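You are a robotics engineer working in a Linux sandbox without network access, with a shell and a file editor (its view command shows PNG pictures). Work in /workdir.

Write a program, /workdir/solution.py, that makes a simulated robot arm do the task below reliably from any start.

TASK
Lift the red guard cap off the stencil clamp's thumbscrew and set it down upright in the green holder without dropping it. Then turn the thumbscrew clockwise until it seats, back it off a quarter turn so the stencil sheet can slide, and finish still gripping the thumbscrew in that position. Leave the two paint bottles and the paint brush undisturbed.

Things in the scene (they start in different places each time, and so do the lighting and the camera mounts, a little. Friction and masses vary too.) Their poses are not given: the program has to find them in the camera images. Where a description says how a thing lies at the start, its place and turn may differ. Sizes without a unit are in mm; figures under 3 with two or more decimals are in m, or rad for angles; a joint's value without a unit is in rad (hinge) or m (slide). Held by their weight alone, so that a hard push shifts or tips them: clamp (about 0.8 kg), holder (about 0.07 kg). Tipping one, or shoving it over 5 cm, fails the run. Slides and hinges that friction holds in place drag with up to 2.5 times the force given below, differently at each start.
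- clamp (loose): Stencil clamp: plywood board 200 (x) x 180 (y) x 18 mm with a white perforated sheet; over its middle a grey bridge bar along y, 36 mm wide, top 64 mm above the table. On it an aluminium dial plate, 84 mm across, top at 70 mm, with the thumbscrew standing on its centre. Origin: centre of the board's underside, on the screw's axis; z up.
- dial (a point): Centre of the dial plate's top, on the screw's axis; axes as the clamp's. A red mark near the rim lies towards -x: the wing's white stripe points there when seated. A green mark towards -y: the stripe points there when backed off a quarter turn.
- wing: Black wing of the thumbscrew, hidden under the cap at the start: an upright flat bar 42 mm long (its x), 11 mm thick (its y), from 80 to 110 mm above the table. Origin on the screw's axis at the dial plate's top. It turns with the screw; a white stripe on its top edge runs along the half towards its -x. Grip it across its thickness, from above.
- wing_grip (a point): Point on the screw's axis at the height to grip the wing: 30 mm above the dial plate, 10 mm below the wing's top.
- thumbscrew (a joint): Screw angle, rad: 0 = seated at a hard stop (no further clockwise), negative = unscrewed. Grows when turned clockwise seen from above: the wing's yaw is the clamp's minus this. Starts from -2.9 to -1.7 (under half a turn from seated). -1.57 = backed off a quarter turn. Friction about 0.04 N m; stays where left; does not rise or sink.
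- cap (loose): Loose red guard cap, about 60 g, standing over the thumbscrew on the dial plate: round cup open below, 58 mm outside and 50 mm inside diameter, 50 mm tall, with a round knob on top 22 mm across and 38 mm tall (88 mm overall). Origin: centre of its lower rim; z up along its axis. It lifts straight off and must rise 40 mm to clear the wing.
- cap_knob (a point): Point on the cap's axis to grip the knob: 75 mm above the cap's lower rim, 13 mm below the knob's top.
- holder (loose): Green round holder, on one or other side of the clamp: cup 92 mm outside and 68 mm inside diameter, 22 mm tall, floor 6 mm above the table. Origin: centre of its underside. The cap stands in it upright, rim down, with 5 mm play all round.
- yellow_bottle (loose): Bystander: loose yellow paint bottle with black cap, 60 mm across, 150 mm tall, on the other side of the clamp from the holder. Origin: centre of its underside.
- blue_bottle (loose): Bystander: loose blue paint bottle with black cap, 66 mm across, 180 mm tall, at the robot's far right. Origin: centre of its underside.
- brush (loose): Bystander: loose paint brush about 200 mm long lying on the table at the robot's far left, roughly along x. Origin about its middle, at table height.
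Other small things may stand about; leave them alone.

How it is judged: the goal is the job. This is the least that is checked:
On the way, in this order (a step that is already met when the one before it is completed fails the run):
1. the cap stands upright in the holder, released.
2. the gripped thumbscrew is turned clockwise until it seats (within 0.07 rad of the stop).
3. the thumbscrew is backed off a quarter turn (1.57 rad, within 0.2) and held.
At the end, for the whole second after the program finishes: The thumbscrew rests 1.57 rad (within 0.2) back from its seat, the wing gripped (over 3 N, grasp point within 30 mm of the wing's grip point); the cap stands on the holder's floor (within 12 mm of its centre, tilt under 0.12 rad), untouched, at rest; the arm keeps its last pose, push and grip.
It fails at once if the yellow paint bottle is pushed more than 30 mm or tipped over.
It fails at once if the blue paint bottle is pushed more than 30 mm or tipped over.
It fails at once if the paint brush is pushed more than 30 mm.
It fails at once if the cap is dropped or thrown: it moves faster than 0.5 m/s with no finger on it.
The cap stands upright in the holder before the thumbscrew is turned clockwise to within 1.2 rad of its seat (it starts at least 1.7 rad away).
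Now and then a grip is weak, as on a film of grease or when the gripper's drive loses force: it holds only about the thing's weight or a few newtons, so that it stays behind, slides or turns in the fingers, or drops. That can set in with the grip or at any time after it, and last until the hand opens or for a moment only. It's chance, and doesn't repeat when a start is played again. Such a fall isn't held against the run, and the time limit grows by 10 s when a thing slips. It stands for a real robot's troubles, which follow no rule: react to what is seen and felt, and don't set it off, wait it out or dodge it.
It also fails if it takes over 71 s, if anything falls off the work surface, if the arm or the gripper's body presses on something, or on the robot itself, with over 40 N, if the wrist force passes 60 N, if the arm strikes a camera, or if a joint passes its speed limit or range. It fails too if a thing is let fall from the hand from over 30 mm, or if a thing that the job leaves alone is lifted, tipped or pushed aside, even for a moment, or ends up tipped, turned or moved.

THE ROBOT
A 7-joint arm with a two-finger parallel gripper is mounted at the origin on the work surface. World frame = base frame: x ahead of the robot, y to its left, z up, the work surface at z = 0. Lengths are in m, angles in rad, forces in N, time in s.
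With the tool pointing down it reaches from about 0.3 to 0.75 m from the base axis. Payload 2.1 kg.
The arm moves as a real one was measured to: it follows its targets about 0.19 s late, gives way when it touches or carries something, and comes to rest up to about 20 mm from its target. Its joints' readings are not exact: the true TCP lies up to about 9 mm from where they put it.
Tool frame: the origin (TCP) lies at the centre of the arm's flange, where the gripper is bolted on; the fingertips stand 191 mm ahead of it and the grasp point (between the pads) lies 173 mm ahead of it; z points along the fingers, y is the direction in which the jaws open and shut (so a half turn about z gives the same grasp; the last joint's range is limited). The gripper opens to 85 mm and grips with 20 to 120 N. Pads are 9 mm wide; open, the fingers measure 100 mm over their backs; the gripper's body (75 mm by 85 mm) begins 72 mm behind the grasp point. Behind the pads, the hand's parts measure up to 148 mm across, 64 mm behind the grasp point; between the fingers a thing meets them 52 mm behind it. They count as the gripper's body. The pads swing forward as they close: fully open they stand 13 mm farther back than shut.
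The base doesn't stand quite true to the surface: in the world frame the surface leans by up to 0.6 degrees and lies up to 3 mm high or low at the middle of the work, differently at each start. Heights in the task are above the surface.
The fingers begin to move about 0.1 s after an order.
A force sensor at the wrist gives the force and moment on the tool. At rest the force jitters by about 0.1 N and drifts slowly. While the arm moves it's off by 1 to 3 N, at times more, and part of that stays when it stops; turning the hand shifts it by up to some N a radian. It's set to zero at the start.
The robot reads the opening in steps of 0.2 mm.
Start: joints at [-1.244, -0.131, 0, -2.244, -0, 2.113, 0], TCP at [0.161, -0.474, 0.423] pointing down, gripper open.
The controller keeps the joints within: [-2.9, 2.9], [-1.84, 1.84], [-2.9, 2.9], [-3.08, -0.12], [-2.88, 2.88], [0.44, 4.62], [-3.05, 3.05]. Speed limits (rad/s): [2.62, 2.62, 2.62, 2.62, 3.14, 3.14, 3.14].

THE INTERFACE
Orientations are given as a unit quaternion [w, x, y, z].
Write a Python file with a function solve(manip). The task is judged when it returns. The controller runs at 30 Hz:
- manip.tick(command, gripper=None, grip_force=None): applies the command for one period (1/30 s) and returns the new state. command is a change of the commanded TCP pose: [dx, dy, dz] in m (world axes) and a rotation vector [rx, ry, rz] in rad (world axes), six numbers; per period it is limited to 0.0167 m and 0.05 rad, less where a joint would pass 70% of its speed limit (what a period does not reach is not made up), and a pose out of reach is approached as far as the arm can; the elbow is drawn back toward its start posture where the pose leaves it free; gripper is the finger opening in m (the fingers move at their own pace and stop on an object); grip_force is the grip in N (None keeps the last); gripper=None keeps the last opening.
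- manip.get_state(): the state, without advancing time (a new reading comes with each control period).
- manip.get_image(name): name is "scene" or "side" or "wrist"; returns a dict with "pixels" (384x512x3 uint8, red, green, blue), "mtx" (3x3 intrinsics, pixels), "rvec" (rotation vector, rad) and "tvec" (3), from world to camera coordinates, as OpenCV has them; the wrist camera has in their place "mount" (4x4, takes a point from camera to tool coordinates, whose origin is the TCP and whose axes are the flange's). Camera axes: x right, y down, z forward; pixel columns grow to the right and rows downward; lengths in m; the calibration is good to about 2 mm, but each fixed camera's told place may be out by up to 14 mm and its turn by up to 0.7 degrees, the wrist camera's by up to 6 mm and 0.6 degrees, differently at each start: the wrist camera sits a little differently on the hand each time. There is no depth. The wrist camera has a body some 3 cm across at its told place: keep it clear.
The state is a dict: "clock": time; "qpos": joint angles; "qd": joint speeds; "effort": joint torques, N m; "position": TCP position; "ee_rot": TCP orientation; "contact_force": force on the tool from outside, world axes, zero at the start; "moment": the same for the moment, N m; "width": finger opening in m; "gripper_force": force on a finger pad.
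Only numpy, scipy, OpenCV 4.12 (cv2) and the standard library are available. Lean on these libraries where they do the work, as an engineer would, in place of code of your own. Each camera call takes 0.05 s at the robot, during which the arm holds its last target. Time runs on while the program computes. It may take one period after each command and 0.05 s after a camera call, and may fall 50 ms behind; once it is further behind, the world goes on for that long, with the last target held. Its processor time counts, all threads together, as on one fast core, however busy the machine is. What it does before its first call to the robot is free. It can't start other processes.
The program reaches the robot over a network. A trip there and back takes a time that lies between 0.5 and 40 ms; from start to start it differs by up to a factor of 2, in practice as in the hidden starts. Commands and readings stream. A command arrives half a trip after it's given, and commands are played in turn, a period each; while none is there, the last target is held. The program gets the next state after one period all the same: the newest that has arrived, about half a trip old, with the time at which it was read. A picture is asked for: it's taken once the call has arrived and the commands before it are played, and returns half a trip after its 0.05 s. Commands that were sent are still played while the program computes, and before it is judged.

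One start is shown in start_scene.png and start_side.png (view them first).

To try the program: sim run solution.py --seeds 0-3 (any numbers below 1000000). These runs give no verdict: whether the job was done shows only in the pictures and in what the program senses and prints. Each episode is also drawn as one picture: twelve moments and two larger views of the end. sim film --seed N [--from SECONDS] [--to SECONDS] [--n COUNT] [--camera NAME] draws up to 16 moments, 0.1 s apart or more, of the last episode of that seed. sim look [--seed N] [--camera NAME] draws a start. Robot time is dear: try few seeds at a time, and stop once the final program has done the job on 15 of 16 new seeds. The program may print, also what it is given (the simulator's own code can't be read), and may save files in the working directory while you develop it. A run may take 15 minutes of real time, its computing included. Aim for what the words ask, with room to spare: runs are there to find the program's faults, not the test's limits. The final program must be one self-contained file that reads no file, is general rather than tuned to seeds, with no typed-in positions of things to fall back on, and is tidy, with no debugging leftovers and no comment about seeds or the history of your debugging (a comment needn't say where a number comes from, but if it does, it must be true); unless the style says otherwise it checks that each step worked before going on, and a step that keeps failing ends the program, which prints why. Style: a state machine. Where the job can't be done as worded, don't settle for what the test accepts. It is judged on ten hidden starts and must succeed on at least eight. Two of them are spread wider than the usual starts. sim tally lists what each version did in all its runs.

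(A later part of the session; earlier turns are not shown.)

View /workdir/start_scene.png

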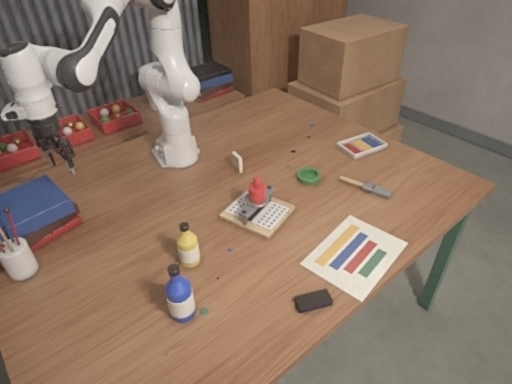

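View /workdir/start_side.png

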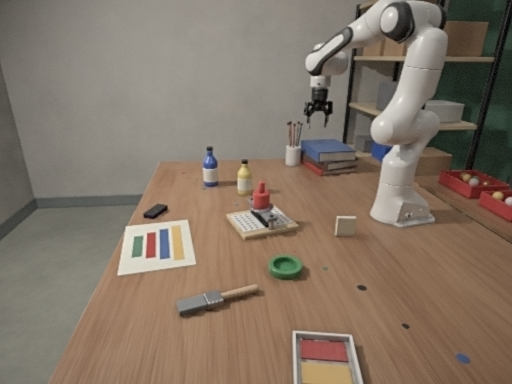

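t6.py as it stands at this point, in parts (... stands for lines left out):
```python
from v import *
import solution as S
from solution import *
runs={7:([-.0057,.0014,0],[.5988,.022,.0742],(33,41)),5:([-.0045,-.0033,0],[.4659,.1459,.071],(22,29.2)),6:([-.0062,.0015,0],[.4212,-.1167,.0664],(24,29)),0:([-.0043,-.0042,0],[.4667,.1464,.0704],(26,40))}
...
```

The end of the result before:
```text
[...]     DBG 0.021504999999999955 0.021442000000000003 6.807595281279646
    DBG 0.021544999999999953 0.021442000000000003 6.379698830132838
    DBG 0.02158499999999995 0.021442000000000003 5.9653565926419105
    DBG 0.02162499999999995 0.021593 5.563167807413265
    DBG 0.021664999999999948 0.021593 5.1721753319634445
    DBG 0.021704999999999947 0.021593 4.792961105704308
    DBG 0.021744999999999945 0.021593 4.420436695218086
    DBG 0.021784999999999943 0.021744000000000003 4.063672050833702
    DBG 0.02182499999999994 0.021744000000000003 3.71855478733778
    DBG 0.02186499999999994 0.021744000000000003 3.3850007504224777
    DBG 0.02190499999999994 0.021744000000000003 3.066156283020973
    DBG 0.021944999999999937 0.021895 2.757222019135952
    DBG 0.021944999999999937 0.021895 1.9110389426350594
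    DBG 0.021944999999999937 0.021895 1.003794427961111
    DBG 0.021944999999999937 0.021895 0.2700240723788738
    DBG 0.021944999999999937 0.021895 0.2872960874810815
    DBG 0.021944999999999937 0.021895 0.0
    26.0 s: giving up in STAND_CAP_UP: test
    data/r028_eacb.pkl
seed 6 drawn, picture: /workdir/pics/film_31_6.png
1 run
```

```bash
cd /workdir; python3 -c "
from v import *
log,ims=load(28)
L=[x[1]['pixels'] for x in ims[-13:] if x[0]=='wrist']+[cv2.resize(x[1]['pixels'][170:290,150:310],(512,384),interpolation=cv2.INTER_CUBIC) for x in ims[-13:] if x[0]=='scene']
mont(L[1:]+L[:1],4)
show(28,23.5,26.1,3)
"
```

View /workdir/m.png

```text
run 28
23.58 [ 1.2 -0.9  0.6] z0.0457 yaw 0.989 0.992 [-5.5 -4.7 -0.1] [-0.183  0.255 -0.24 ] 0.0219 1.9 [  1.  -0.  15. -17.  -7.   3.]
23.68 [ 0.8 -1.5 -0.8] z0.0457 yaw 0.989 0.992 [-5.3 -4.8 -0.1] [-0.188  0.26  -0.234] 0.0219 1.9 [  1.   0.  15. -16.  -7.   3.]
23.78 [-0.5 -3.3 -5. ] z0.0458 yaw 0.989 0.991 [-5.8 -4.7 -0.9] [-0.174  0.298 -0.235] 0.0219 1.9 [  0.   0.  14. -15.  -7.   2.]
23.88 [-0.1 -5.1 -5.7] z0.0494 yaw 0.989 0.991 [-5.8 -4.2 -0.9] [-0.156  0.265 -0.238] 0.0219 1.9 [ -0.   0.  14. -15.  -6.   2.]
23.98 [ 0.7 -5.9 -2.4] z0.0570 yaw 0.989 0.991 [-4.6 -4.3 -0.9] [-0.156  0.25  -0.22 ] 0.0219 1.6 [ -1.   1.  13. -14.  -5.   2.]
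24.08 [ 0.6 -5.8  0.9] z0.0646 yaw 0.989 0.991 [-4.7 -4.4 -0.1] [-0.142  0.235 -0.232] 0.0219 1.3 [ -2.   1.  12. -12.  -3.   1.]
24.33 [ 0.2 -2.2  5.1] z0.0730 yaw 0.989 0.991 [-5.2 -4.7 -0.1] [-0.16   0.244 -0.227] 0.0219 0.5 [ -3.   2.   9. -11.  -1.   1.]
24.43 [-1.4 -3.7  0.7] z0.0730 yaw 0.989 0.991 [-5.5 -4.9 -0.6] [-0.191  0.267 -0.228] 0.0219 0.5 [-3.  2.  7. -9.  1.  1.]
24.53 [-2.8 -4.9 -3.2] z0.0733 yaw 0.989 0.990 [-5.6 -4.9 -0.3] [-0.183  0.283 -0.223] 0.0219 0.3 [-3.  2.  6. -8.  3.  1.]
24.63 [-3.5 -5.5 -6.1] z0.0747 yaw 0.989 0.990 [-5.7 -4.  -0.3] [-0.183  0.274 -0.227] 0.0219 0.3 [-3.  2.  5. -7.  4.  0.]
24.73 [-3.4 -5.5 -7.6] z0.0775 yaw 0.989 0.990 [-6.2 -4.6 -0.4] [-0.152  0.257 -0.227] 0.0219 0.3 [-3.  2.  4. -6.  5.  0.]
24.98 [-0.8 -2.5 -3. ] z0.0864 yaw 0.989 0.991 [-5.1 -4.7 -0.4] [-0.128  0.218 -0.222] 0.0219 0.3 [-3.  3.  4. -5.  5. -0.]
25.08 [-2.  -3.8 -5.4] z0.0883 yaw 0.989 0.991 [-5.1 -4.3 -0.7] [-0.152  0.238 -0.226] 0.0219 0.3 [-3.  3.  4. -4.  6. -0.]
25.18 [-3.  -5.  -7.2] z0.0908 yaw 0.989 0.990 [-5.4 -4.1 -0.1] [-0.147  0.238 -0.225] 0.0219 0.3 [-3.  3.  3. -3.  7. -1.]
25.28 [-3.4 -5.6 -8.1] z0.0941 yaw 0.989 0.990 [-5.3 -4.9 -0.2] [-0.142  0.245 -0.23 ] 0.0219 0.3 [-3.  3.  3. -2.  7. -1.]
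25.54 [-0.8 -2.1 -1.9] z0.1047 yaw 0.989 0.991 [-4.6 -4.7 -0.4] [-0.1    0.207 -0.215] 0.0219 0.3 [-3.  4.  3. -1.  7. -1.]
25.64 [-1.7 -3.2 -4.1] z0.1067 yaw 0.989 0.991 [-5.7 -4.7 -0.6] [-0.232  0.287 -0.228] 0.0219 0.2 [-3.  4.  3.  0.  7. -1.]
25.74 [-2.9 -4.7 -6.7] z0.1084 yaw 0.989 0.990 [-5.6 -4.4 -0.8] [-0.189  0.258 -0.227] 0.0219 0.1 [-3.  4.  3.  1.  8. -1.]
25.84 [-3.4 -5.5 -8.2] z0.1111 yaw 0.989 0.990 [-5.  -4.8 -0.2] [-0.169  0.28  -0.228] 0.0219 0.1 [-3.  4.  3.  2.  8. -1.]
25.94 [-3.3 -5.7 -8.7] z0.1150 yaw 0.989 0.989 [-5.4 -4.7 -0.1] [-0.172  0.255 -0.236] 0.0219 0.0 [-2.  5.  3.  3.  8. -1.]
```

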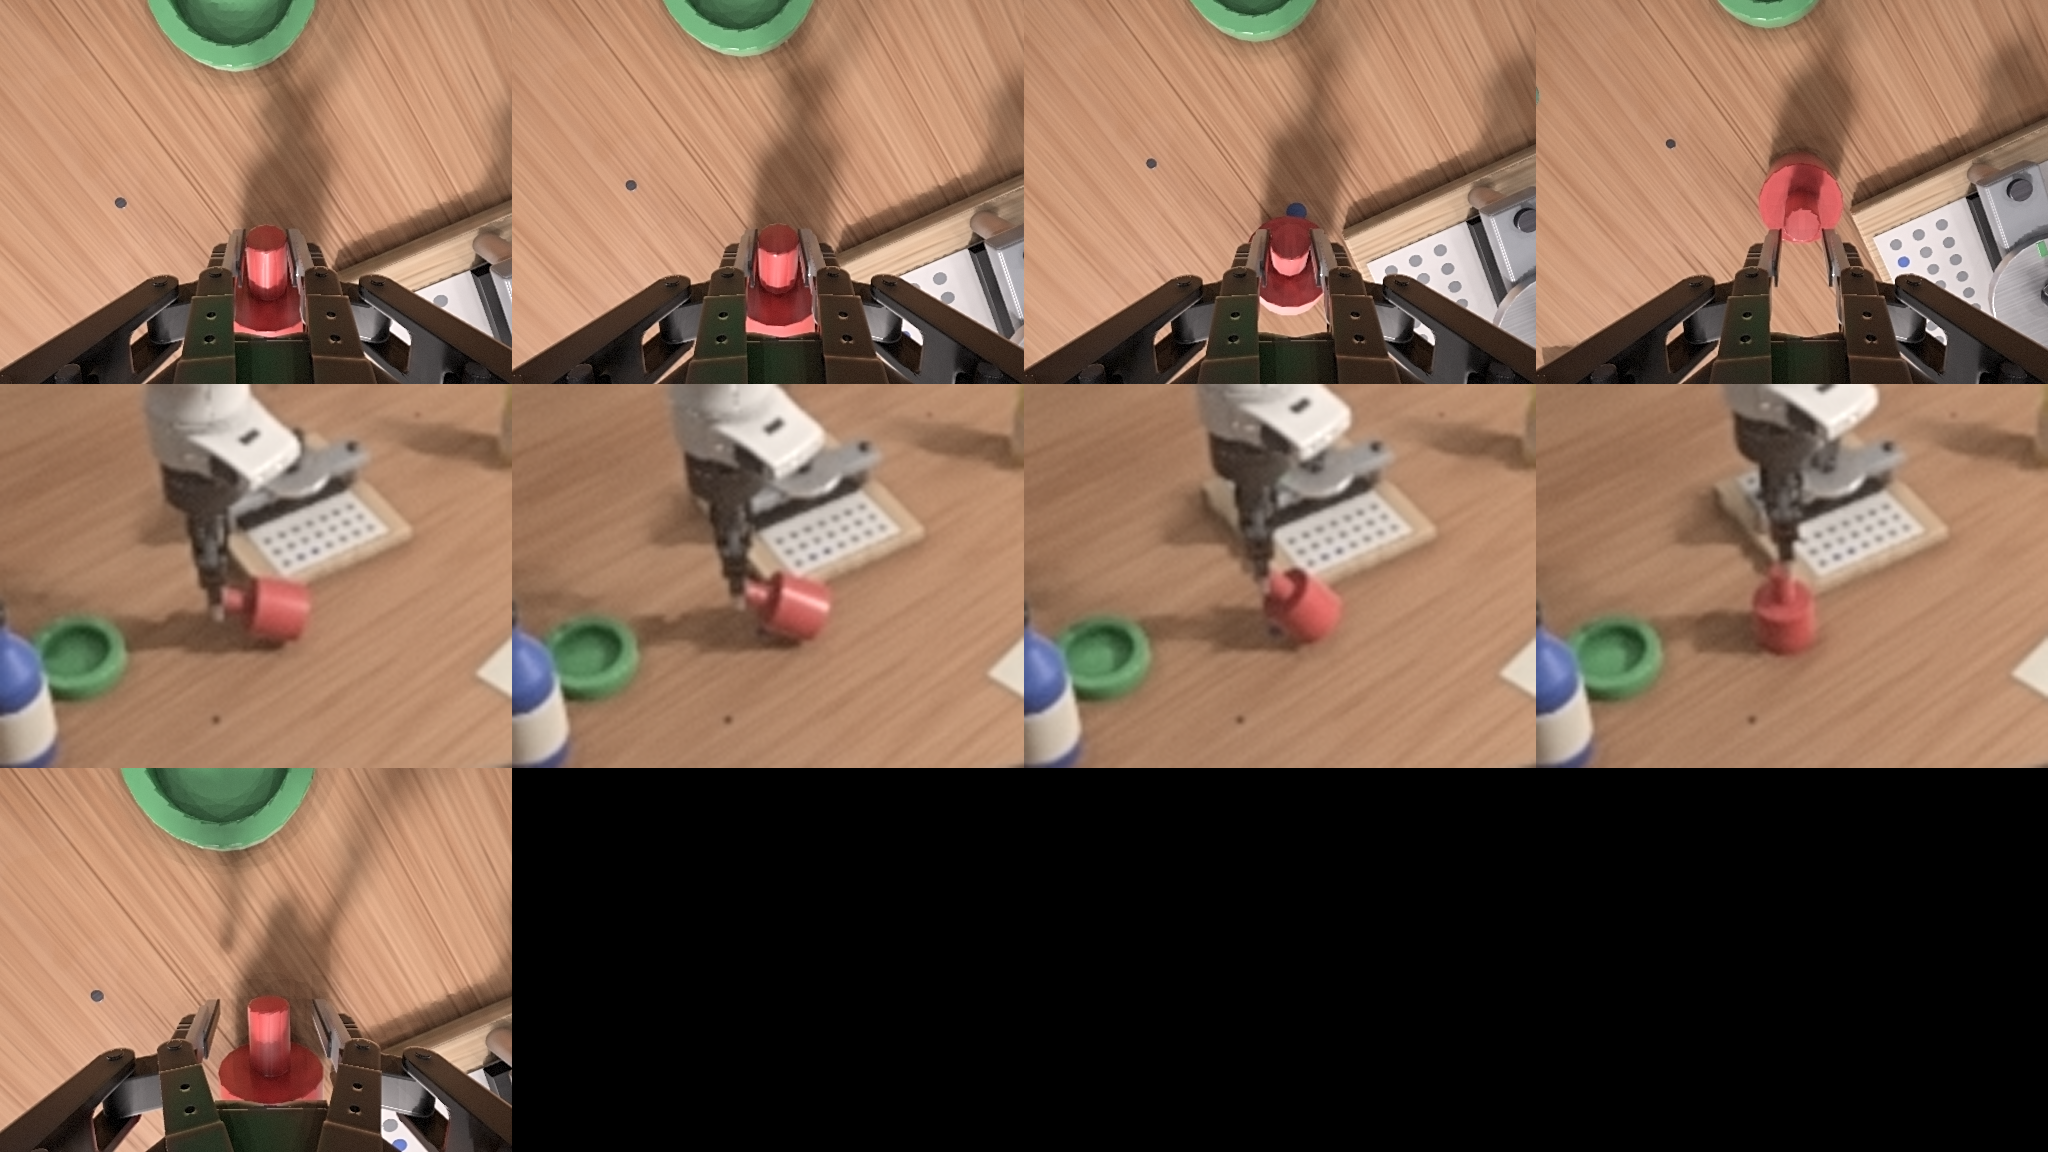

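```bash
cd /workdir; cp solution.py old.py; python3 - <<'E'
import re
s=open('solution.py').read()
def rep(a,b,n=1):
    global s
    assert s.count(a)==n,(a,s.count(a)); s=s.replace(a,b)
def between(a,b,new):
    global s
    i=s.index(a); j=s.index(b,i) if b else len(s); s=s[:i]+new+s[j:]
between("# Robot\n","UP = ",'''# Robot
PERIOD = 1 / 30
LAG = 0.19
GRASP_AHEAD = 0.173             # flange to grasp point
FINGERTIP = 0.018               # grasp point to fingertips
FULL_OPENING = 0.085
HAND_HALF_SIZE = np.array([0.040, 0.074])
WRIST_RANGE = 2.87              # usable turn of the last joint, either way
MAX_RADIUS = 0.765              # farthest the hand is sent from the base axis
TRAVEL_HEIGHT = 0.235           # grasp point height at which the fingers clear the bottles
# Modified Denavit-Hartenberg rows (a, d, alpha); the last d runs on to the flange.
LINKS = [(0, 0.333, 0), (0, 0, -np.pi / 2), (0, 0.316, np.pi / 2), (0.0825, 0, np.pi / 2),
         (-0.0825, 0.384, -np.pi / 2), (0, 0, np.pi / 2), (0.088, 0.107, np.pi / 2)]
FRICTION_LEAD = np.array([0, 0.008, 0, 0.011, 0, 0.018, 0.02])  # added to a joint's target

# Things. The cap's place is that of its shoulder, the disc on top of the cup; the holder's is
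# the centre of its top rim; the dial's is the centre of its top.
CAP_RADIUS, CUP_HEIGHT = 0.029, 0.050
KNOB_RADIUS, KNOB_HEIGHT = 0.011, 0.038
HOLDER_RADIUS, HOLDER_HEIGHT, HOLDER_DEPTH = 0.046, 0.022, 0.016
DIAL_HEIGHT = 0.070
WING_LENGTH, WING_THICKNESS, WING_TOP = 0.042, 0.011, 0.040
MARK_RADIUS, MARK_SIZE = 0.0357, (0.010, 0.0044)
STRIPE_RADIUS, STRIPE_SIZE = 0.0103, (0.0186, 0.0053)
BOTTLE_RADIUS, BOTTLE_SHOULDER = 0.033, 0.115

# Handling
KNOB_GRIP = 0.029               # above the shoulder
WING_GRIP = 0.040               # above the dial; keeps the fingertips off the hub
CAP_LIFT = 0.058
CAP_FORCE, CAP_OPENING = 40.0, 0.050
WING_FORCE, WING_OPENING = 60.0, 0.040
PINCH_FORCE = 1.5               # light enough for the knob to pivot between the pads
WING_PUSH = 8.0                 # keeps the loose clamp from sliding or turning with the screw
SEAT_TORQUE = 0.07              # rise over the running friction that marks the stop, N m
PAD_GIVE = 0.035                # angle by which the turning wing trails the hand
MAX_SETBACKS = 4                # per state

QUARTER_TURN = np.pi / 2
''')
between("def within_reach","RING = ",'''def in_work_area(point):
    """Whether the point lies ahead of the robot, about within its reach."""
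    return 0.27 < np.hypot(*point[:2]) < 0.82 and abs(azimuth(point)) < 1.0


''')
rep("within_reach(place)","in_work_area(place)")
rep('"""(place, area) of each patch of the colour within reach, taken to be at the height."""','"""(place, area) of each patch of the colour in the work area, if it is at the height."""')
rep('''        return patch[1] + sum(match for place, match in seen if level_distance(place, patch[0]) < 0.06)
''','''        place, match = patch
        return match + sum(m for other, m in seen if level_distance(place, other) < 0.06)
''')
rep('''        found = [c[::3, 0] for c in cv2.findContours(mask, cv2.RETR_EXTERNAL, cv2.CHAIN_APPROX_NONE)[0]
                 if len(c) > 100]
''','''        found, _ = cv2.findContours(mask, cv2.RETR_EXTERNAL, cv2.CHAIN_APPROX_NONE)
        found = [contour[::3, 0] for contour in found if len(contour) > 100]
''')
rep('''    return best.x[:3], Rotation.from_euler("yz", best.x[3:]).apply(UP), np.mean(np.abs(best.fun) < 2)''','''    axis = Rotation.from_euler("yz", best.x[3:]).apply(UP)
    return best.x[:3], axis, np.mean(np.abs(best.fun) < 2)''')
rep('''        for offset, weight in ((-along, 3), (along, -1), (across - along, -1), (-across - along, -1)):
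            score += weight * sample(light, view.project(tops[:, None] + offset))
''','''        score += 3 * sample(light, view.project(tops[:, None] - along))
        for dark in (along, across - along, -across - along):
            score -= sample(light, view.project(tops[:, None] + dark))
''')
between("# --------------------------------------------------------------------------------------- arm",None,'''# --------------------------------------------------------------------------------------- arm

def attitude(yaw):
    """The hand pointing down, at the given yaw."""
    return Rotation.from_euler("xz", [np.pi, yaw])


def flange_pose(point, rotation):
    return point - rotation.apply(GRASP_AHEAD * UP), rotation


def twist(start, end):
    """Shift and rotation vector from one (position, rotation) pose to another."""
    return np.r_[end[0] - start[0], (end[1] * start[1].inv()).as_rotvec()]


def jacobian(joints):
    """Flange velocity (linear, angular; world axes) per joint speed."""
    frame, axes, origins = np.eye(4), [], []
    for (a, d, alpha), angle in zip(LINKS, joints):
        ca, sa, c, s = np.cos(alpha), np.sin(alpha), np.cos(angle), np.sin(angle)
        frame = frame @ [[c, -s, 0, a], [s * ca, c * ca, -sa, -d * sa],
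                         [s * sa, c * sa, ca, d * ca], [0, 0, 0, 1]]
        axes.append(frame[:3, 2])
        origins.append(frame[:3, 3])
    return np.vstack([np.cross(axes, frame[:3, 3] - origins).T, np.transpose(axes)])


def yaw_terms(yaw):
    """The terms in which the wrist sensor's offset is modelled."""
    return np.stack([np.ones_like(yaw), np.cos(yaw), np.sin(yaw)], axis=-1)


class Arm:
    """Leads the grasp point along smooth paths and trims out the arm's sag and friction."""

    def __init__(self, manip):
        self.manip = manip
        self.state = manip.get_state()
        self.sent = (np.array(self.state["position"]), self.rotation)
        self.ref = np.r_[self.point, azimuth(self.rotation.apply([1, 0, 0]))]  # x, y, z, yaw
        self.history = deque([np.r_[self.clock, self.ref]], maxlen=12)
        self.trim = np.zeros(6)
        self.velocity = np.zeros(3)
        self.directions = np.zeros(7)       # which way each joint was last led, -1 to 1
        self.idle_wrenches = []             # (yaw, wrench) read with the hand open and slow
        self.wrench_bias = None             # weights of `yaw_terms`, set while complying
        self.push = 0.0                     # downward force to keep while complying
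        self.give = np.zeros(3)             # shift of the target that keeps that force
        self.opening, self.grip_force = FULL_OPENING, CAP_FORCE
        self.camera_shift = np.zeros(3)     # correction of the wrist camera's place, tool axes

    # Readings

    @property
    def clock(self):
        return self.state["clock"]

    @property
    def rotation(self):
        return Rotation.from_quat(self.state["ee_rot"], scalar_first=True)

    @property
    def point(self):
        return self.state["position"] + self.rotation.apply(GRASP_AHEAD * UP)

    @property
    def yaw(self):
        """The hand's yaw, unwrapped to lie near the reference's."""
        return self.ref[3] + wrap(azimuth(self.rotation.apply([1, 0, 0])) - self.ref[3])

    @property
    def wrench(self):
        return np.r_[self.state["contact_force"], self.state["moment"]]

    @property
    def load(self):
        """While complying, the wrench less the sensor's offset."""
        return self.wrench - yaw_terms(self.yaw) @ self.wrench_bias

    def touch_sensor(self, limit):
        """A test for whether the upward force on the hand has since grown by `limit`."""
        start = self.wrench[2]
        return lambda: self.wrench[2] - start > limit

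    # Control

    def tracking_lead(self):
        """PI correction for the gap between the hand and where it should be by now."""
        times, *columns = np.array(self.history).T
        due = np.array([np.interp(self.clock - LAG, times, column) for column in columns])
        error = twist((self.point, self.rotation), (due[:3], attitude(due[3])))
        stuck = np.abs(self.velocity) < 0.001
        unstick = stuck * np.clip(6 * error[:3], -0.008, 0.008)
        self.trim += PERIOD * np.r_[2.5 * error[:3] + unstick, 1.5 * error[3:]]
        self.trim[:3] = np.clip(self.trim[:3], -0.05, 0.05)
        return self.trim + 0.25 * error

    def complying_lead(self):
        """Correction that yields to any force but the wanted push."""
        excess = self.load[:3] - self.push * UP
        excess -= np.clip(excess, -0.7, 0.7)
        self.give = np.clip(self.give + PERIOD * 0.003 * excess, -0.03, 0.03)
        return self.trim + np.r_[self.give, 0, 0, 0]

    def friction_lead(self):
        """Flange offset that carries the joints through their friction, the way they are led."""
        last = self.history[-1][1:]
        motion = twist(flange_pose(last[:3], attitude(last[3])),
                       flange_pose(self.ref[:3], attitude(self.ref[3])))
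        jac = jacobian(self.state["qpos"])
        change = np.clip(np.linalg.pinv(jac, 0.02) @ motion / 0.001, -0.5, 0.5)
        self.directions = np.clip(self.directions + change, -1, 1)
        return jac @ (FRICTION_LEAD * self.directions)

    def step(self):
        """Send one period's command towards the reference pose."""
        lead = self.tracking_lead() if self.wrench_bias is None else self.complying_lead()
        position, rotation = flange_pose(self.ref[:3] + lead[:3],
                                         Rotation.from_rotvec(lead[3:]) * attitude(self.ref[3]))
        friction = self.friction_lead()
        target = (position + friction[:3], Rotation.from_rotvec(friction[3:]) * rotation)
        point, clock = self.point, self.clock
        self.state = self.manip.tick(twist(self.sent, target), self.opening, self.grip_force)
        self.sent = target
        self.history.append(np.r_[self.clock, self.ref])
        self.velocity = (self.point - point) / max(self.clock - clock, PERIOD)
        if self.opening > 0 and np.linalg.norm(self.velocity) < 0.05:
            self.idle_wrenches.append((self.yaw, self.wrench))

    def comply(self):
        """From now on yield to what the hand holds, and press down on it with `self.push`."""
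        yaws, wrenches = (np.array(column) for column in zip(*self.idle_wrenches))
        terms = yaw_terms(yaws)
        self.wrench_bias = np.linalg.solve(terms.T @ terms + np.diag([0, 1, 1]),
                                           terms.T @ wrenches)
        self.wrench_bias[0] += self.load
        self.push = 0.0

    def stop_complying(self):
        """Ease off the push and go back to holding the pose."""
        if self.wrench_bias is not None:
            for give in np.linspace(self.give, 0, 8):
                self.give = give
                self.step()
        self.wrench_bias, self.give = None, np.zeros(3)

    # Motion

    def wait(self, duration, until=None):
        """Hold the reference. True if `until` cut the wait short."""
        for _ in range(round(duration / PERIOD)):
            self.step()
            if until and until():
                return True
        return False

    def move(self, point=None, yaw=None, speed=0.35, turn_rate=1.3, steady=False, until=None):
        """Move in a straight line, eased unless `steady`. True if `until` cut the move short."""
        start = self.ref.copy()
        goal = np.r_[start[:3] if point is None else point, start[3] if yaw is None else yaw]
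        goal[:2] *= min(1.0, MAX_RADIUS / np.hypot(*goal[:2]))
        distance, turn = np.linalg.norm((goal - start)[:3]), abs(goal[3] - start[3])
        duration = max(distance / speed, turn / turn_rate)
        if not steady:
            duration = max(1.5 * duration, np.sqrt(10 * distance), np.sqrt(turn))
        for u in np.linspace(0, 1, int(duration / PERIOD) + 2)[1:]:
            self.ref = start + (goal - start) * (u if steady else u * u * (3 - 2 * u))
            self.step()
            if until and until():
                return True
        return False

    def settle(self, tolerance, timeout=1.5):
        """Wait until the grasp point rests near its reference."""
        self.wait(LAG)
        self.wait(timeout, lambda: np.linalg.norm(self.ref[:3] - self.point) < tolerance
                  and np.linalg.norm(self.velocity) < 0.004
                  and abs(self.state["qd"][6]) < 0.05)

    def halt(self):
        """Take the height and yaw that the hand has reached as the reference."""
        self.ref[2], self.ref[3] = self.point[2], self.yaw
        self.history.clear()
        self.history.append(np.r_[self.clock, self.ref])

    def inward_turn(self, angle):
        """The yaw that lies `angle` from the present one, towards the wrist's mid-range."""
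        return self.ref[3] - np.copysign(angle, self.ref[3] - azimuth(self.ref))

    # Fingers

    def close(self, force):
        self.opening, self.grip_force = 0.0, force
        self.wait(1.0, lambda: self.state["gripper_force"] > 0.8 * force)
        self.wait(0.15)

    def open(self, opening):
        self.opening = opening
        self.wait(1.0, lambda: abs(self.state["width"] - opening) < 0.002)

    def pinch(self, force):
        """Nudge the opening towards a grip lighter than the gripper's own least force."""
        self.opening += np.clip(1e-5 * (self.state["gripper_force"] - force), -5e-5, 5e-5)

    def holds(self, thickness):
        """Whether the fingers press firmly on something of this thickness (the pads yield)."""
        return (-0.005 < self.state["width"] - thickness < 0.002
                and self.state["gripper_force"] > 0.5 * self.grip_force)

    # Wrist camera

    def look(self):
        image = self.manip.get_image("wrist")
        self.state = self.manip.get_state()
        mount, hand = np.asarray(image["mount"]), self.rotation.as_matrix()
        return View(image, hand @ mount[:3, :3],
                    self.state["position"] + hand @ (mount[:3, 3] + self.camera_shift))

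    def calibrate(self, first, second):
        """Correct the camera's place from two (place, hand rotation) sightings of one thing.

        Returns the correction in world axes for the second sighting. Sightings from nearly the
        same yaw change little.
        """
        levers = (second[1].as_matrix() - first[1].as_matrix())[:2, :2]
        gap = (first[0] - second[0])[:2]
        shift = np.r_[np.linalg.solve(levers.T @ levers + 0.05 * np.eye(2), levers.T @ gap), 0.0]
        self.camera_shift += shift
        return second[1].apply(shift)


# --------------------------------------------------------------------------------------- job

class GiveUp(Exception):
    pass


class State(Enum):
    LOCATE = auto()
    SURVEY_HOLDER = auto()
    SURVEY_CAP = auto()
    GRIP_CAP = auto()
    LIFT_CAP = auto()
    CARRY_CAP = auto()
    LOWER_CAP = auto()
    CHECK_CAP = auto()
    SURVEY_WING = auto()
    GRIP_WING = auto()
    TURN_IN = auto()
    SEAT = auto()
    BACK_OFF = auto()
    CHECK_HOLD = auto()
    DONE = auto()
    # Recovery
    FIND_LOST_CAP = auto()
    STAND_CAP_UP = auto()
    RELEASE_WING = auto()


class Job:
    """The state machine: each state has a method of its name, which returns the next state."""

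    def __init__(self, manip):
        self.manip, self.arm = manip, Arm(manip)
        self.state = State.LOCATE
        self.setbacks = Counter()
        self.cap_places, self.holder_places, self.bottles = [], [], []  # rough places
        self.cap = self.holder = self.dial = self.screw = None
        self.carry_yaw = None
        self.hang = None                # the held cap's shoulder, from the grasp point
        self.yaw_when_seen = None       # the hand's yaw when the screw was last read
        self.seated = False

    def run(self):
        try:
            while self.state is not State.DONE:
                self.state = getattr(self, self.state.name.lower())()
            print(f"{self.arm.clock:.1f} s: done, thumbscrew held at {self.screw.angle:.2f} rad")
        except GiveUp as reason:
            print(f"{self.arm.clock:.1f} s: giving up in {self.state.name}: {reason}")

    def setback(self, reason, next_state):
        """Note that the current step failed; give up if it keeps failing."""
        self.setbacks[self.state] += 1
        if self.setbacks[self.state] >= MAX_SETBACKS:
            raise GiveUp(reason)
        print(f"{self.arm.clock:.1f} s: {self.state.name}: {reason}")
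        return next_state

    # What is known and seen of the cap, the holder and the bottle beside it

    def fixed_views(self):
        return [View.fixed(self.manip.get_image(name)) for name in ("scene", "side")]

    def clearance(self, place, yaw):
        """The gap between the hand at `place` and the blue bottle, counted up to 5 cm."""
        axes = heading(np.array([yaw, yaw + QUARTER_TURN]))
        gaps = [np.linalg.norm(np.maximum(np.abs(axes @ (bottle - place)) - HAND_HALF_SIZE, 0))
                for bottle in self.bottles]
        return min([0.05] + [gap - BOTTLE_RADIUS for gap in gaps])

    def clear_yaw(self, place):
        """The hand yaw nearest the present one that keeps the hand clear at `place`."""
        return min(azimuth(place) + np.linspace(-1.7, 1.7, 35),
                   key=lambda yaw: 0.003 * abs(yaw - self.arm.ref[3]) - self.clearance(place, yaw))

    def see_holder(self, view):
        """Look for the holder anywhere in a wrist picture. False if it is not seen."""
        for guess in candidates([view], "green", HOLDER_HEIGHT, 0.0066):
            place, share = fit_holder(view, guess, 0.02)
            if share > 0.6 and abs(place[2] - HOLDER_HEIGHT) < 0.03:
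                self.holder = place
                return True
        return False

    def refine_holder(self, view):
        """Update the holder's place from the part of it that shows round the cap."""
        place, share = fit_holder(view, self.holder, 0.002)
        if share > 0.35:
            self.holder = place

    @staticmethod
    def see_upright_cap(view, height):
        """The shoulder of an upright cap in a wrist picture, expected near `height`, or None."""
        for guess in candidates([view], "red", height, 0.0028)[:2]:
            place, share = fit_cap(view, guess)
            if share > 0.65:
                return place
        return None

    def see_held_cap(self, view):
        """Update how the cap hangs in the fingers. False if it is not seen there."""
        for hang in (self.hang, self.hang - 0.02 * UP):
            place, share = fit_cap(view, self.arm.point + hang)
            if share > 0.4:
                self.hang = place - self.arm.point
                return True
        return False

    def cap_gone(self):
        return self.arm.state["width"] < KNOB_RADIUS

    def in_holder(self, cap):
        return (level_distance(cap, self.holder) < 0.009
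                and cap[2] - self.holder[2] < CUP_HEIGHT - HOLDER_DEPTH + 0.009)

    # States: the cap

    def locate(self):
        arm = self.arm
        views = self.fixed_views()
        self.bottles = candidates(views[:1], "blue", BOTTLE_SHOULDER, 0.0022)
        if self.setbacks:
            views.append(arm.look())
        self.cap_places = candidates(views, "red", DIAL_HEIGHT + 0.035, 0.0032)
        self.holder_places = candidates(views, "green", 0.015, 0.0040)
        if self.cap_places and self.holder_places:
            return State.SURVEY_HOLDER
        for place in (self.cap_places + self.holder_places)[:1]:
            arm.move(at_height(place, TRAVEL_HEIGHT + 0.1), 0.0)
            arm.settle(0.01)
        return self.setback("the cap or the holder is not in sight", State.LOCATE)

    def survey_holder(self):
        arm, place = self.arm, self.holder_places.pop(0)
        self.carry_yaw = self.clear_yaw(place)
        arm.move(at_height(place, TRAVEL_HEIGHT), self.carry_yaw)
        arm.settle(0.01)
        if self.see_holder(arm.look()):
            return State.SURVEY_CAP
        return self.setback("no holder here",
                            State.SURVEY_HOLDER if self.holder_places else State.LOCATE)

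    def survey_cap(self):
        """Look at the cap from two yaws, which also places the camera on the hand."""
        arm, place = self.arm, self.cap_places.pop(0)
        shoulder = DIAL_HEIGHT + CUP_HEIGHT
        other_yaw = self.carry_yaw - np.copysign(1.4, self.carry_yaw - azimuth(place))
        sightings = []
        for yaw in (other_yaw, self.carry_yaw):
            arm.move(at_height(place, shoulder + 0.075), yaw)
            arm.settle(0.004)
            place = self.see_upright_cap(arm.look(), shoulder)
            if place is None:
                arm.move(at_height(arm.ref, TRAVEL_HEIGHT))
                return self.setback("no cap here",
                                    State.SURVEY_CAP if self.cap_places else State.LOCATE)
            sightings.append((place, arm.rotation))
        correction = arm.calibrate(*sightings)
        self.cap, self.holder = place + correction, self.holder + correction
        self.dial = self.cap - CUP_HEIGHT * UP
        return State.GRIP_CAP

    def grip_cap(self):
        arm = self.arm
        arm.opening = CAP_OPENING
        if level_distance(arm.point, self.cap) > 0.006:
            arm.move(at_height(self.cap, arm.ref[2]))
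        if arm.ref[2] > self.cap[2] + 0.09:
            arm.move(self.cap + 0.075 * UP)
        if arm.move(self.cap + KNOB_GRIP * UP, speed=0.07, until=arm.touch_sensor(6)):
            arm.halt()
            return self.setback("the fingers met something", State.FIND_LOST_CAP)
        arm.settle(0.002)
        self.cap, share = fit_cap(arm.look(), self.cap)
        if share < 0.45:
            return self.setback("the cap is not between the fingers", State.FIND_LOST_CAP)
        if np.linalg.norm(self.cap + KNOB_GRIP * UP - arm.point) > 0.0015:
            arm.move(self.cap + KNOB_GRIP * UP)
            arm.settle(0.0012)
        arm.close(CAP_FORCE)
        if not arm.holds(2 * KNOB_RADIUS):
            arm.open(CAP_OPENING)
            return self.setback("weak grip on the knob", State.GRIP_CAP)
        self.hang = -KNOB_GRIP * UP
        return State.LIFT_CAP

    def lift_cap(self):
        """Lift the cap to above the wing; set it back if the grip fails on the way."""
        arm = self.arm
        start = arm.ref[:3].copy()
        height = max(self.cap[2], self.dial[2] + CUP_HEIGHT) + KNOB_GRIP + CAP_LIFT
        firm = deque([True], maxlen=3)

        def failing():
            firm.append(arm.holds(2 * KNOB_RADIUS))
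            return not any(firm)

        if not arm.move(at_height(start, height), speed=0.12, until=failing):
            arm.wait(0.5, lambda: failing() or arm.point[2] > height - 0.008)
        if any(firm) and self.see_held_cap(arm.look()) and self.hang[2] > -KNOB_GRIP - 0.008:
            return State.CARRY_CAP
        touched = arm.touch_sensor(4)
        if not arm.move(start, speed=0.1, until=lambda: touched() or self.cap_gone()):
            arm.wait(LAG, touched)
        arm.halt()
        if self.cap_gone():
            return self.setback("the cap slid out of the fingers", State.FIND_LOST_CAP)
        arm.open(CAP_OPENING)
        return self.setback("the cap slipped and was set back", State.GRIP_CAP)

    def carry_cap(self):
        arm = self.arm
        if not arm.move(at_height(self.holder, arm.ref[2]), self.carry_yaw, speed=0.3,
                        until=self.cap_gone):
            self.see_held_cap(arm.look())
            arm.move(self.holder + (CUP_HEIGHT + 0.015) * UP - self.hang, speed=0.2,
                     until=self.cap_gone)
        if self.cap_gone():
            return self.setback("the cap fell", State.FIND_LOST_CAP)
        return State.LOWER_CAP

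    def lower_cap(self):
        """Line the cap up with the holder in one picture, then lower it until it touches."""
        arm = self.arm
        arm.settle(0.003, 0.5)
        view = arm.look()
        if self.cap_gone():
            return self.setback("the cap fell", State.FIND_LOST_CAP)
        self.see_held_cap(view)
        self.refine_holder(view)
        home = self.holder + (CUP_HEIGHT - HOLDER_DEPTH) * UP - self.hang
        arm.move(home + (HOLDER_DEPTH + 0.008) * UP)
        arm.settle(0.0015, 1.0)
        touched = arm.touch_sensor(3)
        if not arm.move(home - 0.015 * UP, speed=0.025, steady=True,
                        until=lambda: touched() or self.cap_gone()):
            arm.wait(LAG, touched)
        arm.halt()
        if touched() and arm.point[2] > home[2] + 0.6 * HOLDER_DEPTH:
            arm.move(home + (HOLDER_DEPTH + 0.015) * UP)
            return self.setback("the cap touched before the holder's floor", State.LOWER_CAP)
        arm.open(CAP_OPENING)
        return State.CHECK_CAP

    def check_cap(self):
        arm = self.arm
        arm.move(at_height(arm.ref, self.holder[2] + CUP_HEIGHT + KNOB_HEIGHT + 0.03), speed=0.2)
        arm.settle(0.01)
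        view = arm.look()
        cap = self.see_upright_cap(view, self.holder[2] + CUP_HEIGHT - HOLDER_DEPTH)
        self.refine_holder(view)
        if cap is None or not self.in_holder(cap):
            return self.setback("the cap does not stand in the holder", State.FIND_LOST_CAP)
        arm.move(at_height(arm.ref, TRAVEL_HEIGHT))
        return State.SURVEY_WING

    def find_lost_cap(self):
        """With the hand empty, find where the cap is and how it stands."""
        arm = self.arm
        arm.open(CAP_OPENING)
        arm.move(at_height(arm.ref, TRAVEL_HEIGHT))
        arm.opening = FULL_OPENING
        arm.settle(0.01, 0.3)
        view = arm.look()
        self.see_holder(view)
        middle = (self.dial + self.holder) / 2
        places = [place for views in ([view], self.fixed_views())
                  for place in candidates(views, "red", CUP_HEIGHT, 0.0034)
                  if level_distance(place, middle) < 0.35]
        if not places:
            arm.move(at_height(middle, TRAVEL_HEIGHT))
            return self.setback("the cap is not in sight", State.FIND_LOST_CAP)
        self.cap = places[0]
        arm.move(at_height(self.cap, TRAVEL_HEIGHT))
        arm.settle(0.01, 0.3)
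        view = arm.look()
        for height in (CUP_HEIGHT, DIAL_HEIGHT + CUP_HEIGHT):
            cap = self.see_upright_cap(view, height)
            if cap is not None:
                self.cap = cap
                if self.in_holder(cap):
                    return State.SURVEY_WING
                arm.move(at_height(cap, TRAVEL_HEIGHT), self.clear_yaw(cap))
                return State.GRIP_CAP
        return self.setback("the cap has tipped over", State.STAND_CAP_UP)

    def stand_cap_up(self):
        """Pinch the knob of a tipped cap lightly and lead it up and over the cap's own rim."""
        arm = self.arm
        views = [arm.look()]
        arm.move(yaw=arm.inward_turn(1.4))
        arm.settle(0.01, 0.3)
        shoulder, axis, share = fit_tipped_cap(views + [arm.look()], self.cap)
        if share < 0.7:
            return self.setback("the cap's pose is unclear", State.FIND_LOST_CAP)
        tilt, lean = np.arccos(axis[2]), heading(azimuth(axis))
        above = (FINGERTIP - 0.012) * UP        # the knob pivots 12 mm from the fingertips
        grip = shoulder + KNOB_GRIP * axis + above
        grip[2] = max(grip[2], self.holder[2] - HOLDER_HEIGHT + FINGERTIP + 0.003)
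        yaw = azimuth(grip) + wrap(2 * (azimuth(axis) - azimuth(grip))) / 2
        if tilt > 2.2 or min(self.clearance(place, yaw) for place in (grip, shoulder)) < 0.005:
            raise GiveUp("the fallen cap lies where the fingers cannot reach its knob")

        arm.opening = CAP_OPENING
        arm.move(at_height(grip, TRAVEL_HEIGHT), yaw)
        if (arm.move(grip + 0.04 * UP, speed=0.2, until=arm.touch_sensor(6))
                or arm.move(grip, speed=0.05, until=arm.touch_sensor(5))):
            arm.halt()
            return self.setback("the fingers met something", State.FIND_LOST_CAP)
        arm.settle(0.002, 0.7)
        arm.close(20.0)
        if not arm.holds(2 * KNOB_RADIUS):
            return self.setback("the fingers missed the knob", State.FIND_LOST_CAP)
        arm.opening = arm.state["width"]
        touched = arm.touch_sensor(5)

        def pinching():
            arm.pinch(PINCH_FORCE)
            return touched()

        def from_rim(angle, length):
            """From the lowest point of the rim to the axis, `length` up it, at this tilt."""
            return ((length * np.sin(angle) - CAP_RADIUS * np.cos(angle)) * lean
                    + (length * np.cos(angle) + CAP_RADIUS * np.sin(angle)) * UP)

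        arm.wait(1.7, pinching)
        tilt = min(tilt, QUARTER_TURN)
        rim = shoulder - from_rim(tilt, CUP_HEIGHT)
        for angle in np.linspace(tilt, 0, 12):
            if arm.move(rim + from_rim(angle, CUP_HEIGHT + KNOB_GRIP) + above, speed=0.06,
                        steady=True, until=pinching):
                break
        arm.wait(0.3, pinching)
        arm.halt()
        return State.FIND_LOST_CAP

    # What is seen and felt of the thumbscrew

    def grip_yaw(self):
        """Of the yaws that fit the wing, the one that leaves the wrist most room for the turn."""
        turn = (-QUARTER_TURN if self.seated else 0.0) - self.screw.angle
        middle = azimuth(self.dial) + turn / 2
        yaw = middle + wrap(2 * (self.screw.wing_yaw - middle)) / 2
        return yaw - np.pi if yaw - azimuth(self.dial) > WRIST_RANGE else yaw

    def wing_slipped(self):
        return not self.arm.holds(WING_THICKNESS)

    def check_wing(self, next_state):
        """Go on only if the wing is firmly held and its angle can be read off the dial."""
        arm = self.arm
        if self.wing_slipped():
            return self.setback("weak grip on the wing", State.RELEASE_WING)
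        view = arm.look()
        wing_yaw = self.screw.wing_yaw + arm.yaw - self.yaw_when_seen
        screw, (red, green, stripe, wing) = fit_screw(
            view, Screw(self.dial, self.screw.clamp_yaw, wing_yaw))
        if max(red, green) < 0.4 or max(stripe, wing) < 0.3:
            return self.setback("the wing or the dial's marks are not seen", State.RELEASE_WING)
        self.screw, self.dial, self.yaw_when_seen = screw, screw.dial, arm.yaw
        return next_state

    # States: the thumbscrew

    def survey_wing(self):
        """Find the wing, turn the hand to it and look again, which refines the camera's place."""
        arm = self.arm
        arm.opening = 0.07
        hover = (WING_TOP + 0.04) * UP
        if level_distance(arm.point, self.dial) > 0.02:
            arm.move(self.dial + hover + 0.04 * UP)
        sightings = []
        for _ in range(2):
            arm.move(self.dial + hover, self.grip_yaw() if sightings else None)
            arm.settle(0.003)
            view = arm.look()
            screw, (red, green, stripe, _) = fit_screw(view, search_screw(view, self.dial))
            if red + green < 0.9 or stripe < 0.5:
                arm.move(yaw=arm.inward_turn(0.7))
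                return self.setback("the wing or the dial's marks are not seen", State.SURVEY_WING)
            self.screw, self.dial = screw, screw.dial
            sightings.append((screw.dial, arm.rotation))
        self.dial = self.dial + arm.calibrate(*sightings)
        return State.GRIP_WING

    def grip_wing(self):
        arm = self.arm
        arm.opening = WING_OPENING
        yaw = arm.ref[3] + wrap(2 * (self.screw.wing_yaw - arm.ref[3])) / 2
        if arm.move(self.dial + WING_GRIP * UP, yaw, speed=0.07, until=arm.touch_sensor(6)):
            return self.setback("the fingers met something", State.RELEASE_WING)
        arm.settle(0.0012)
        self.yaw_when_seen = arm.yaw
        arm.comply()
        arm.close(WING_FORCE)
        return self.check_wing(State.BACK_OFF if self.seated else State.TURN_IN)

    def turn_in(self):
        """Turn briskly to just short of the seat, in two grips if the wrist runs out of turn."""
        arm = self.arm
        arm.push = WING_PUSH
        seat_yaw = arm.yaw + self.screw.angle
        brisk_yaw = min(seat_yaw + 0.1, arm.yaw)
        if seat_yaw - 0.08 < azimuth(self.dial) - WRIST_RANGE:
            arm.move(yaw=max(brisk_yaw, arm.yaw - 0.8), until=self.wing_slipped)
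            arm.wait(LAG)
            return self.setback("the wrist needs a second grip", State.RELEASE_WING)
        if not arm.move(yaw=brisk_yaw, turn_rate=1.2, until=self.wing_slipped):
            arm.wait(0.3, self.wing_slipped)
        return self.check_wing(State.SEAT)

    def seat(self):
        """Creep on until the stop is felt, and confirm it on the dial."""
        arm = self.arm
        torques = []

        def stopped():
            torques.append(arm.load[5])
            return torques[-1] > np.median(torques) + SEAT_TORQUE or self.wing_slipped()

        felt = arm.move(yaw=arm.yaw + self.screw.angle - 0.15, turn_rate=0.12, steady=True,
                        until=stopped)
        arm.ref[3] = arm.yaw
        if not self.wing_slipped():
            arm.wait(0.1)
        next_state = self.check_wing(State.BACK_OFF)
        if next_state is State.BACK_OFF:
            if self.screw.angle < (-0.04 if felt else -0.015):
                return self.setback("the screw has not seated", State.SEAT)
            self.seated = True
        return next_state

    def back_off(self):
        arm = self.arm
        arm.push = WING_PUSH
        back = self.screw.angle + QUARTER_TURN
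        if not arm.move(yaw=arm.yaw + back + np.copysign(PAD_GIVE, back), turn_rate=1.0,
                        until=self.wing_slipped):
            arm.push = 0.0
            arm.wait(0.7, self.wing_slipped)
        return self.check_wing(State.CHECK_HOLD)

    def check_hold(self):
        if abs(self.screw.angle + QUARTER_TURN) > 0.07:
            return self.setback("the screw is not a quarter turn back", State.BACK_OFF)
        if self.arm.wait(0.2, self.wing_slipped):
            return self.setback("weak grip on the wing", State.RELEASE_WING)
        return State.DONE

    def release_wing(self):
        arm = self.arm
        arm.ref[3] = arm.yaw
        arm.stop_complying()
        arm.halt()
        arm.open(WING_OPENING + 0.015)
        return State.SURVEY_WING


def solve(manip):
    Job(manip).run()
''')
open('solution.py','w').write(s)
E
awk 'length>100{print FILENAME": "FNR}' solution.py; grep -n DBG solution.py; python3 -c "import solution"
cat > trace.py.txt <<'E'


# ---- development trace
def _tr(name):
    f = getattr(Job, name)
    def g(self):
        r = f(self); a = self.arm
        x = ''
        if name in ('turn_in','seat','back_off','grip_wing') and self.screw: x = 'angle %.3f clamp %.3f dial %s' % (self.screw.angle, self.screw.clamp_yaw, self.dial.round(4))
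        if name in ('lower_cap',): x = 'cap-holder %s' % (a.point + self.hang - self.holder).round(4)
        if name in ('find_lost_cap',): x = 'cap %s holder %s' % (self.cap.round(3), self.holder.round(3))
        if x or r.name!=State(self.state.value+1 if self.state.value<18 else 1).name: print('  [%.1f %s -> %s] %s' % (a.clock, name, r.name, x))
        return r
    setattr(Job, name, g)
for _n in State:
    if _n is not State.DONE: _tr(_n.name.lower())
_ft = fit_tipped_cap
def fit_tipped_cap(*a):
    r = _ft(*a); print('  tipped', r); return r
E
(cat solution.py inj.py trace.py.txt rec.py; echo "DROP=(0.2,1.8)") > dev.py; sim run dev.py --seeds 6-9
```

```text
seed 6: ran (60.25 s, 0.51 s of it while the program computed)
  peaks (forces smoothed over 0.04 s; joint_speed as a share of its limit): {'wrist_N': 3.1, 'joint_speed': 0.41}
  printed:
    INJECT drop at 12.27576317649243
    12.8 s: CARRY_CAP: the cap fell
      [12.8 carry_cap -> FIND_LOST_CAP] 
    15.9 s: FIND_LOST_CAP: the cap has tipped over
      [15.9 find_lost_cap -> STAND_CAP_UP] cap [ 0.556 -0.162  0.05 ] holder [ 0.49  -0.325  0.032]
      tipped (array([ 0.55639709, -0.1779374 ,  0.03482711]), array([-0.59177567, -0.80417569,  0.05570463]), np.float64(0.9647887323943662))
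      [26.4 stand_cap_up -> FIND_LOST_CAP] 
    29.2 s: FIND_LOST_CAP: the cap has tipped over
      [29.2 find_lost_cap -> STAND_CAP_UP] cap [ 0.607 -0.114  0.05 ] holder [ 0.49  -0.325  0.032]
      tipped (array([ 0.60171152, -0.12284481,  0.02525318]), array([-0.52262038, -0.73667607, -0.42915767]), np.float64(0.9551282051282052))
      [41.3 stand_cap_up -> FIND_LOST_CAP] 
    44.3 s: FIND_LOST_CAP: the cap has tipped over
      [44.3 find_lost_cap -> STAND_CAP_UP] cap [ 0.672 -0.028  0.05 ] holder [ 0.49  -0.325  0.032]
      tipped (array([ 0.66590962, -0.03929105,  0.03259358]), array([-0.5954094 , -0.80156004,  0.05467299]), np.float64(0.9693251533742331))
      [55.5 stand_cap_up -> FIND_LOST_CAP] 
    58.8 s: giving up in FIND_LOST_CAP: the cap has tipped over
    data/r030_eacb.pkl
seed 7: ran (66.29 s, 0.17 s of it while the program computed)
  peaks (forces smoothed over 0.04 s; joint_speed as a share of its limit): {'wrist_N': 9.44, 'joint_speed': 0.52}
  printed:
    INJECT drop at 14.696187163641772
    15.2 s: CARRY_CAP: the cap fell
      [15.2 carry_cap -> FIND_LOST_CAP] 
    18.4 s: FIND_LOST_CAP: the cap has tipped over
      [18.4 find_lost_cap -> STAND_CAP_UP] cap [0.502 0.365 0.05 ] holder [0.613 0.26  0.035]
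      tipped (array([0.51784162, 0.36007479, 0.03423392]), array([ 0.83440891, -0.55044617, -0.02776309]), np.float64(0.965034965034965))
      [29.4 stand_cap_up -> FIND_LOST_CAP] 
      [32.2 find_lost_cap -> GRIP_CAP] cap [0.45  0.405 0.058] holder [0.613 0.26  0.035]
      [43.2 lower_cap -> CHECK_CAP] cap-holder [0.001  0.0005 0.0289]
      [56.3 grip_wing -> TURN_IN] angle -2.830 clamp -0.320 dial [0.5911 0.0307 0.0733]
      [60.0 turn_in -> SEAT] angle -0.150 clamp -0.287 dial [0.5893 0.0314 0.0733]
      [61.6 seat -> BACK_OFF] angle 0.006 clamp -0.278 dial [0.5889 0.0314 0.0734]
      [64.7 back_off -> CHECK_HOLD] angle -1.542 clamp -0.305 dial [0.5901 0.03   0.0734]
    64.9 s: done, thumbscrew held at -1.54 rad
    data/r031_5d30.pkl
seed 8: ran (62.19 s, 0.42 s of it while the program computed)
  peaks (forces smoothed over 0.04 s; joint_speed as a share of its limit): {'wrist_N': 3.87, 'joint_speed': 0.43}
  printed:
    INJECT drop at 11.754066194184636
    12.3 s: CARRY_CAP: the cap fell
      [12.3 carry_cap -> FIND_LOST_CAP] 
    15.0 s: FIND_LOST_CAP: the cap has tipped over
      [15.0 find_lost_cap -> STAND_CAP_UP] cap [ 0.531 -0.158  0.05 ] holder [ 0.531 -0.302  0.027]
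      tipped (array([ 0.52813568, -0.14571818,  0.02777969]), array([-0.1742409 ,  0.98293371, -0.05900359]), np.float64(0.9815950920245399))
      [26.8 stand_cap_up -> FIND_LOST_CAP] 
    29.8 s: FIND_LOST_CAP: the cap has tipped over
      [29.8 find_lost_cap -> STAND_CAP_UP] cap [ 0.541 -0.238  0.05 ] holder [ 0.533 -0.322  0.031]
      tipped (array([ 0.54076374, -0.22504009,  0.02552802]), array([-0.10587993,  0.99196044, -0.0693104 ]), np.float64(0.9512195121951219))
      [42.2 stand_cap_up -> FIND_LOST_CAP] 
    45.4 s: FIND_LOST_CAP: the cap has tipped over
      [45.4 find_lost_cap -> STAND_CAP_UP] cap [ 0.503 -0.278  0.05 ] holder [ 0.542 -0.394  0.029]
      tipped (array([ 0.50746851, -0.26549388,  0.02495831]), array([ 0.1776769 ,  0.87373437, -0.45279043]), np.float64(0.9867549668874173))
      [57.9 stand_cap_up -> FIND_LOST_CAP] 
    60.8 s: giving up in FIND_LOST_CAP: the cap has tipped over
    data/r032_9b8b.pkl
seed 9: ran (20.42 s)
  peaks (forces smoothed over 0.04 s; joint_speed as a share of its limit): {'wrist_N': 3.02, 'joint_speed': 0.38}
  printed:
    INJECT drop at 12.827222850803249
    13.3 s: CARRY_CAP: the cap fell
      [13.3 carry_cap -> FIND_LOST_CAP] 
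    16.4 s: FIND_LOST_CAP: the cap is not in sight
      [16.4 find_lost_cap -> FIND_LOST_CAP] cap [ 0.691 -0.119  0.122] holder [ 0.564 -0.399  0.029]
    17.3 s: FIND_LOST_CAP: the cap is not in sight
      [17.3 find_lost_cap -> FIND_LOST_CAP] cap [ 0.691 -0.119  0.122] holder [ 0.568 -0.405  0.024]
    18.3 s: FIND_LOST_CAP: the cap is not in sight
      [18.3 find_lost_cap -> FIND_LOST_CAP] cap [ 0.691 -0.119  0.122] holder [ 0.569 -0.405  0.023]
    19.1 s: giving up in FIND_LOST_CAP: the cap is not in sight
    data/r029_f25d.pkl
seed 6 drawn, picture: /workdir/pics/film_35_6.png
seed 7 drawn, picture: /workdir/pics/film_35_7.png
seed 8 drawn, picture: /workdir/pics/film_35_8.png
seed 9 drawn, picture: /workdir/pics/film_35_9.png
4 run
```

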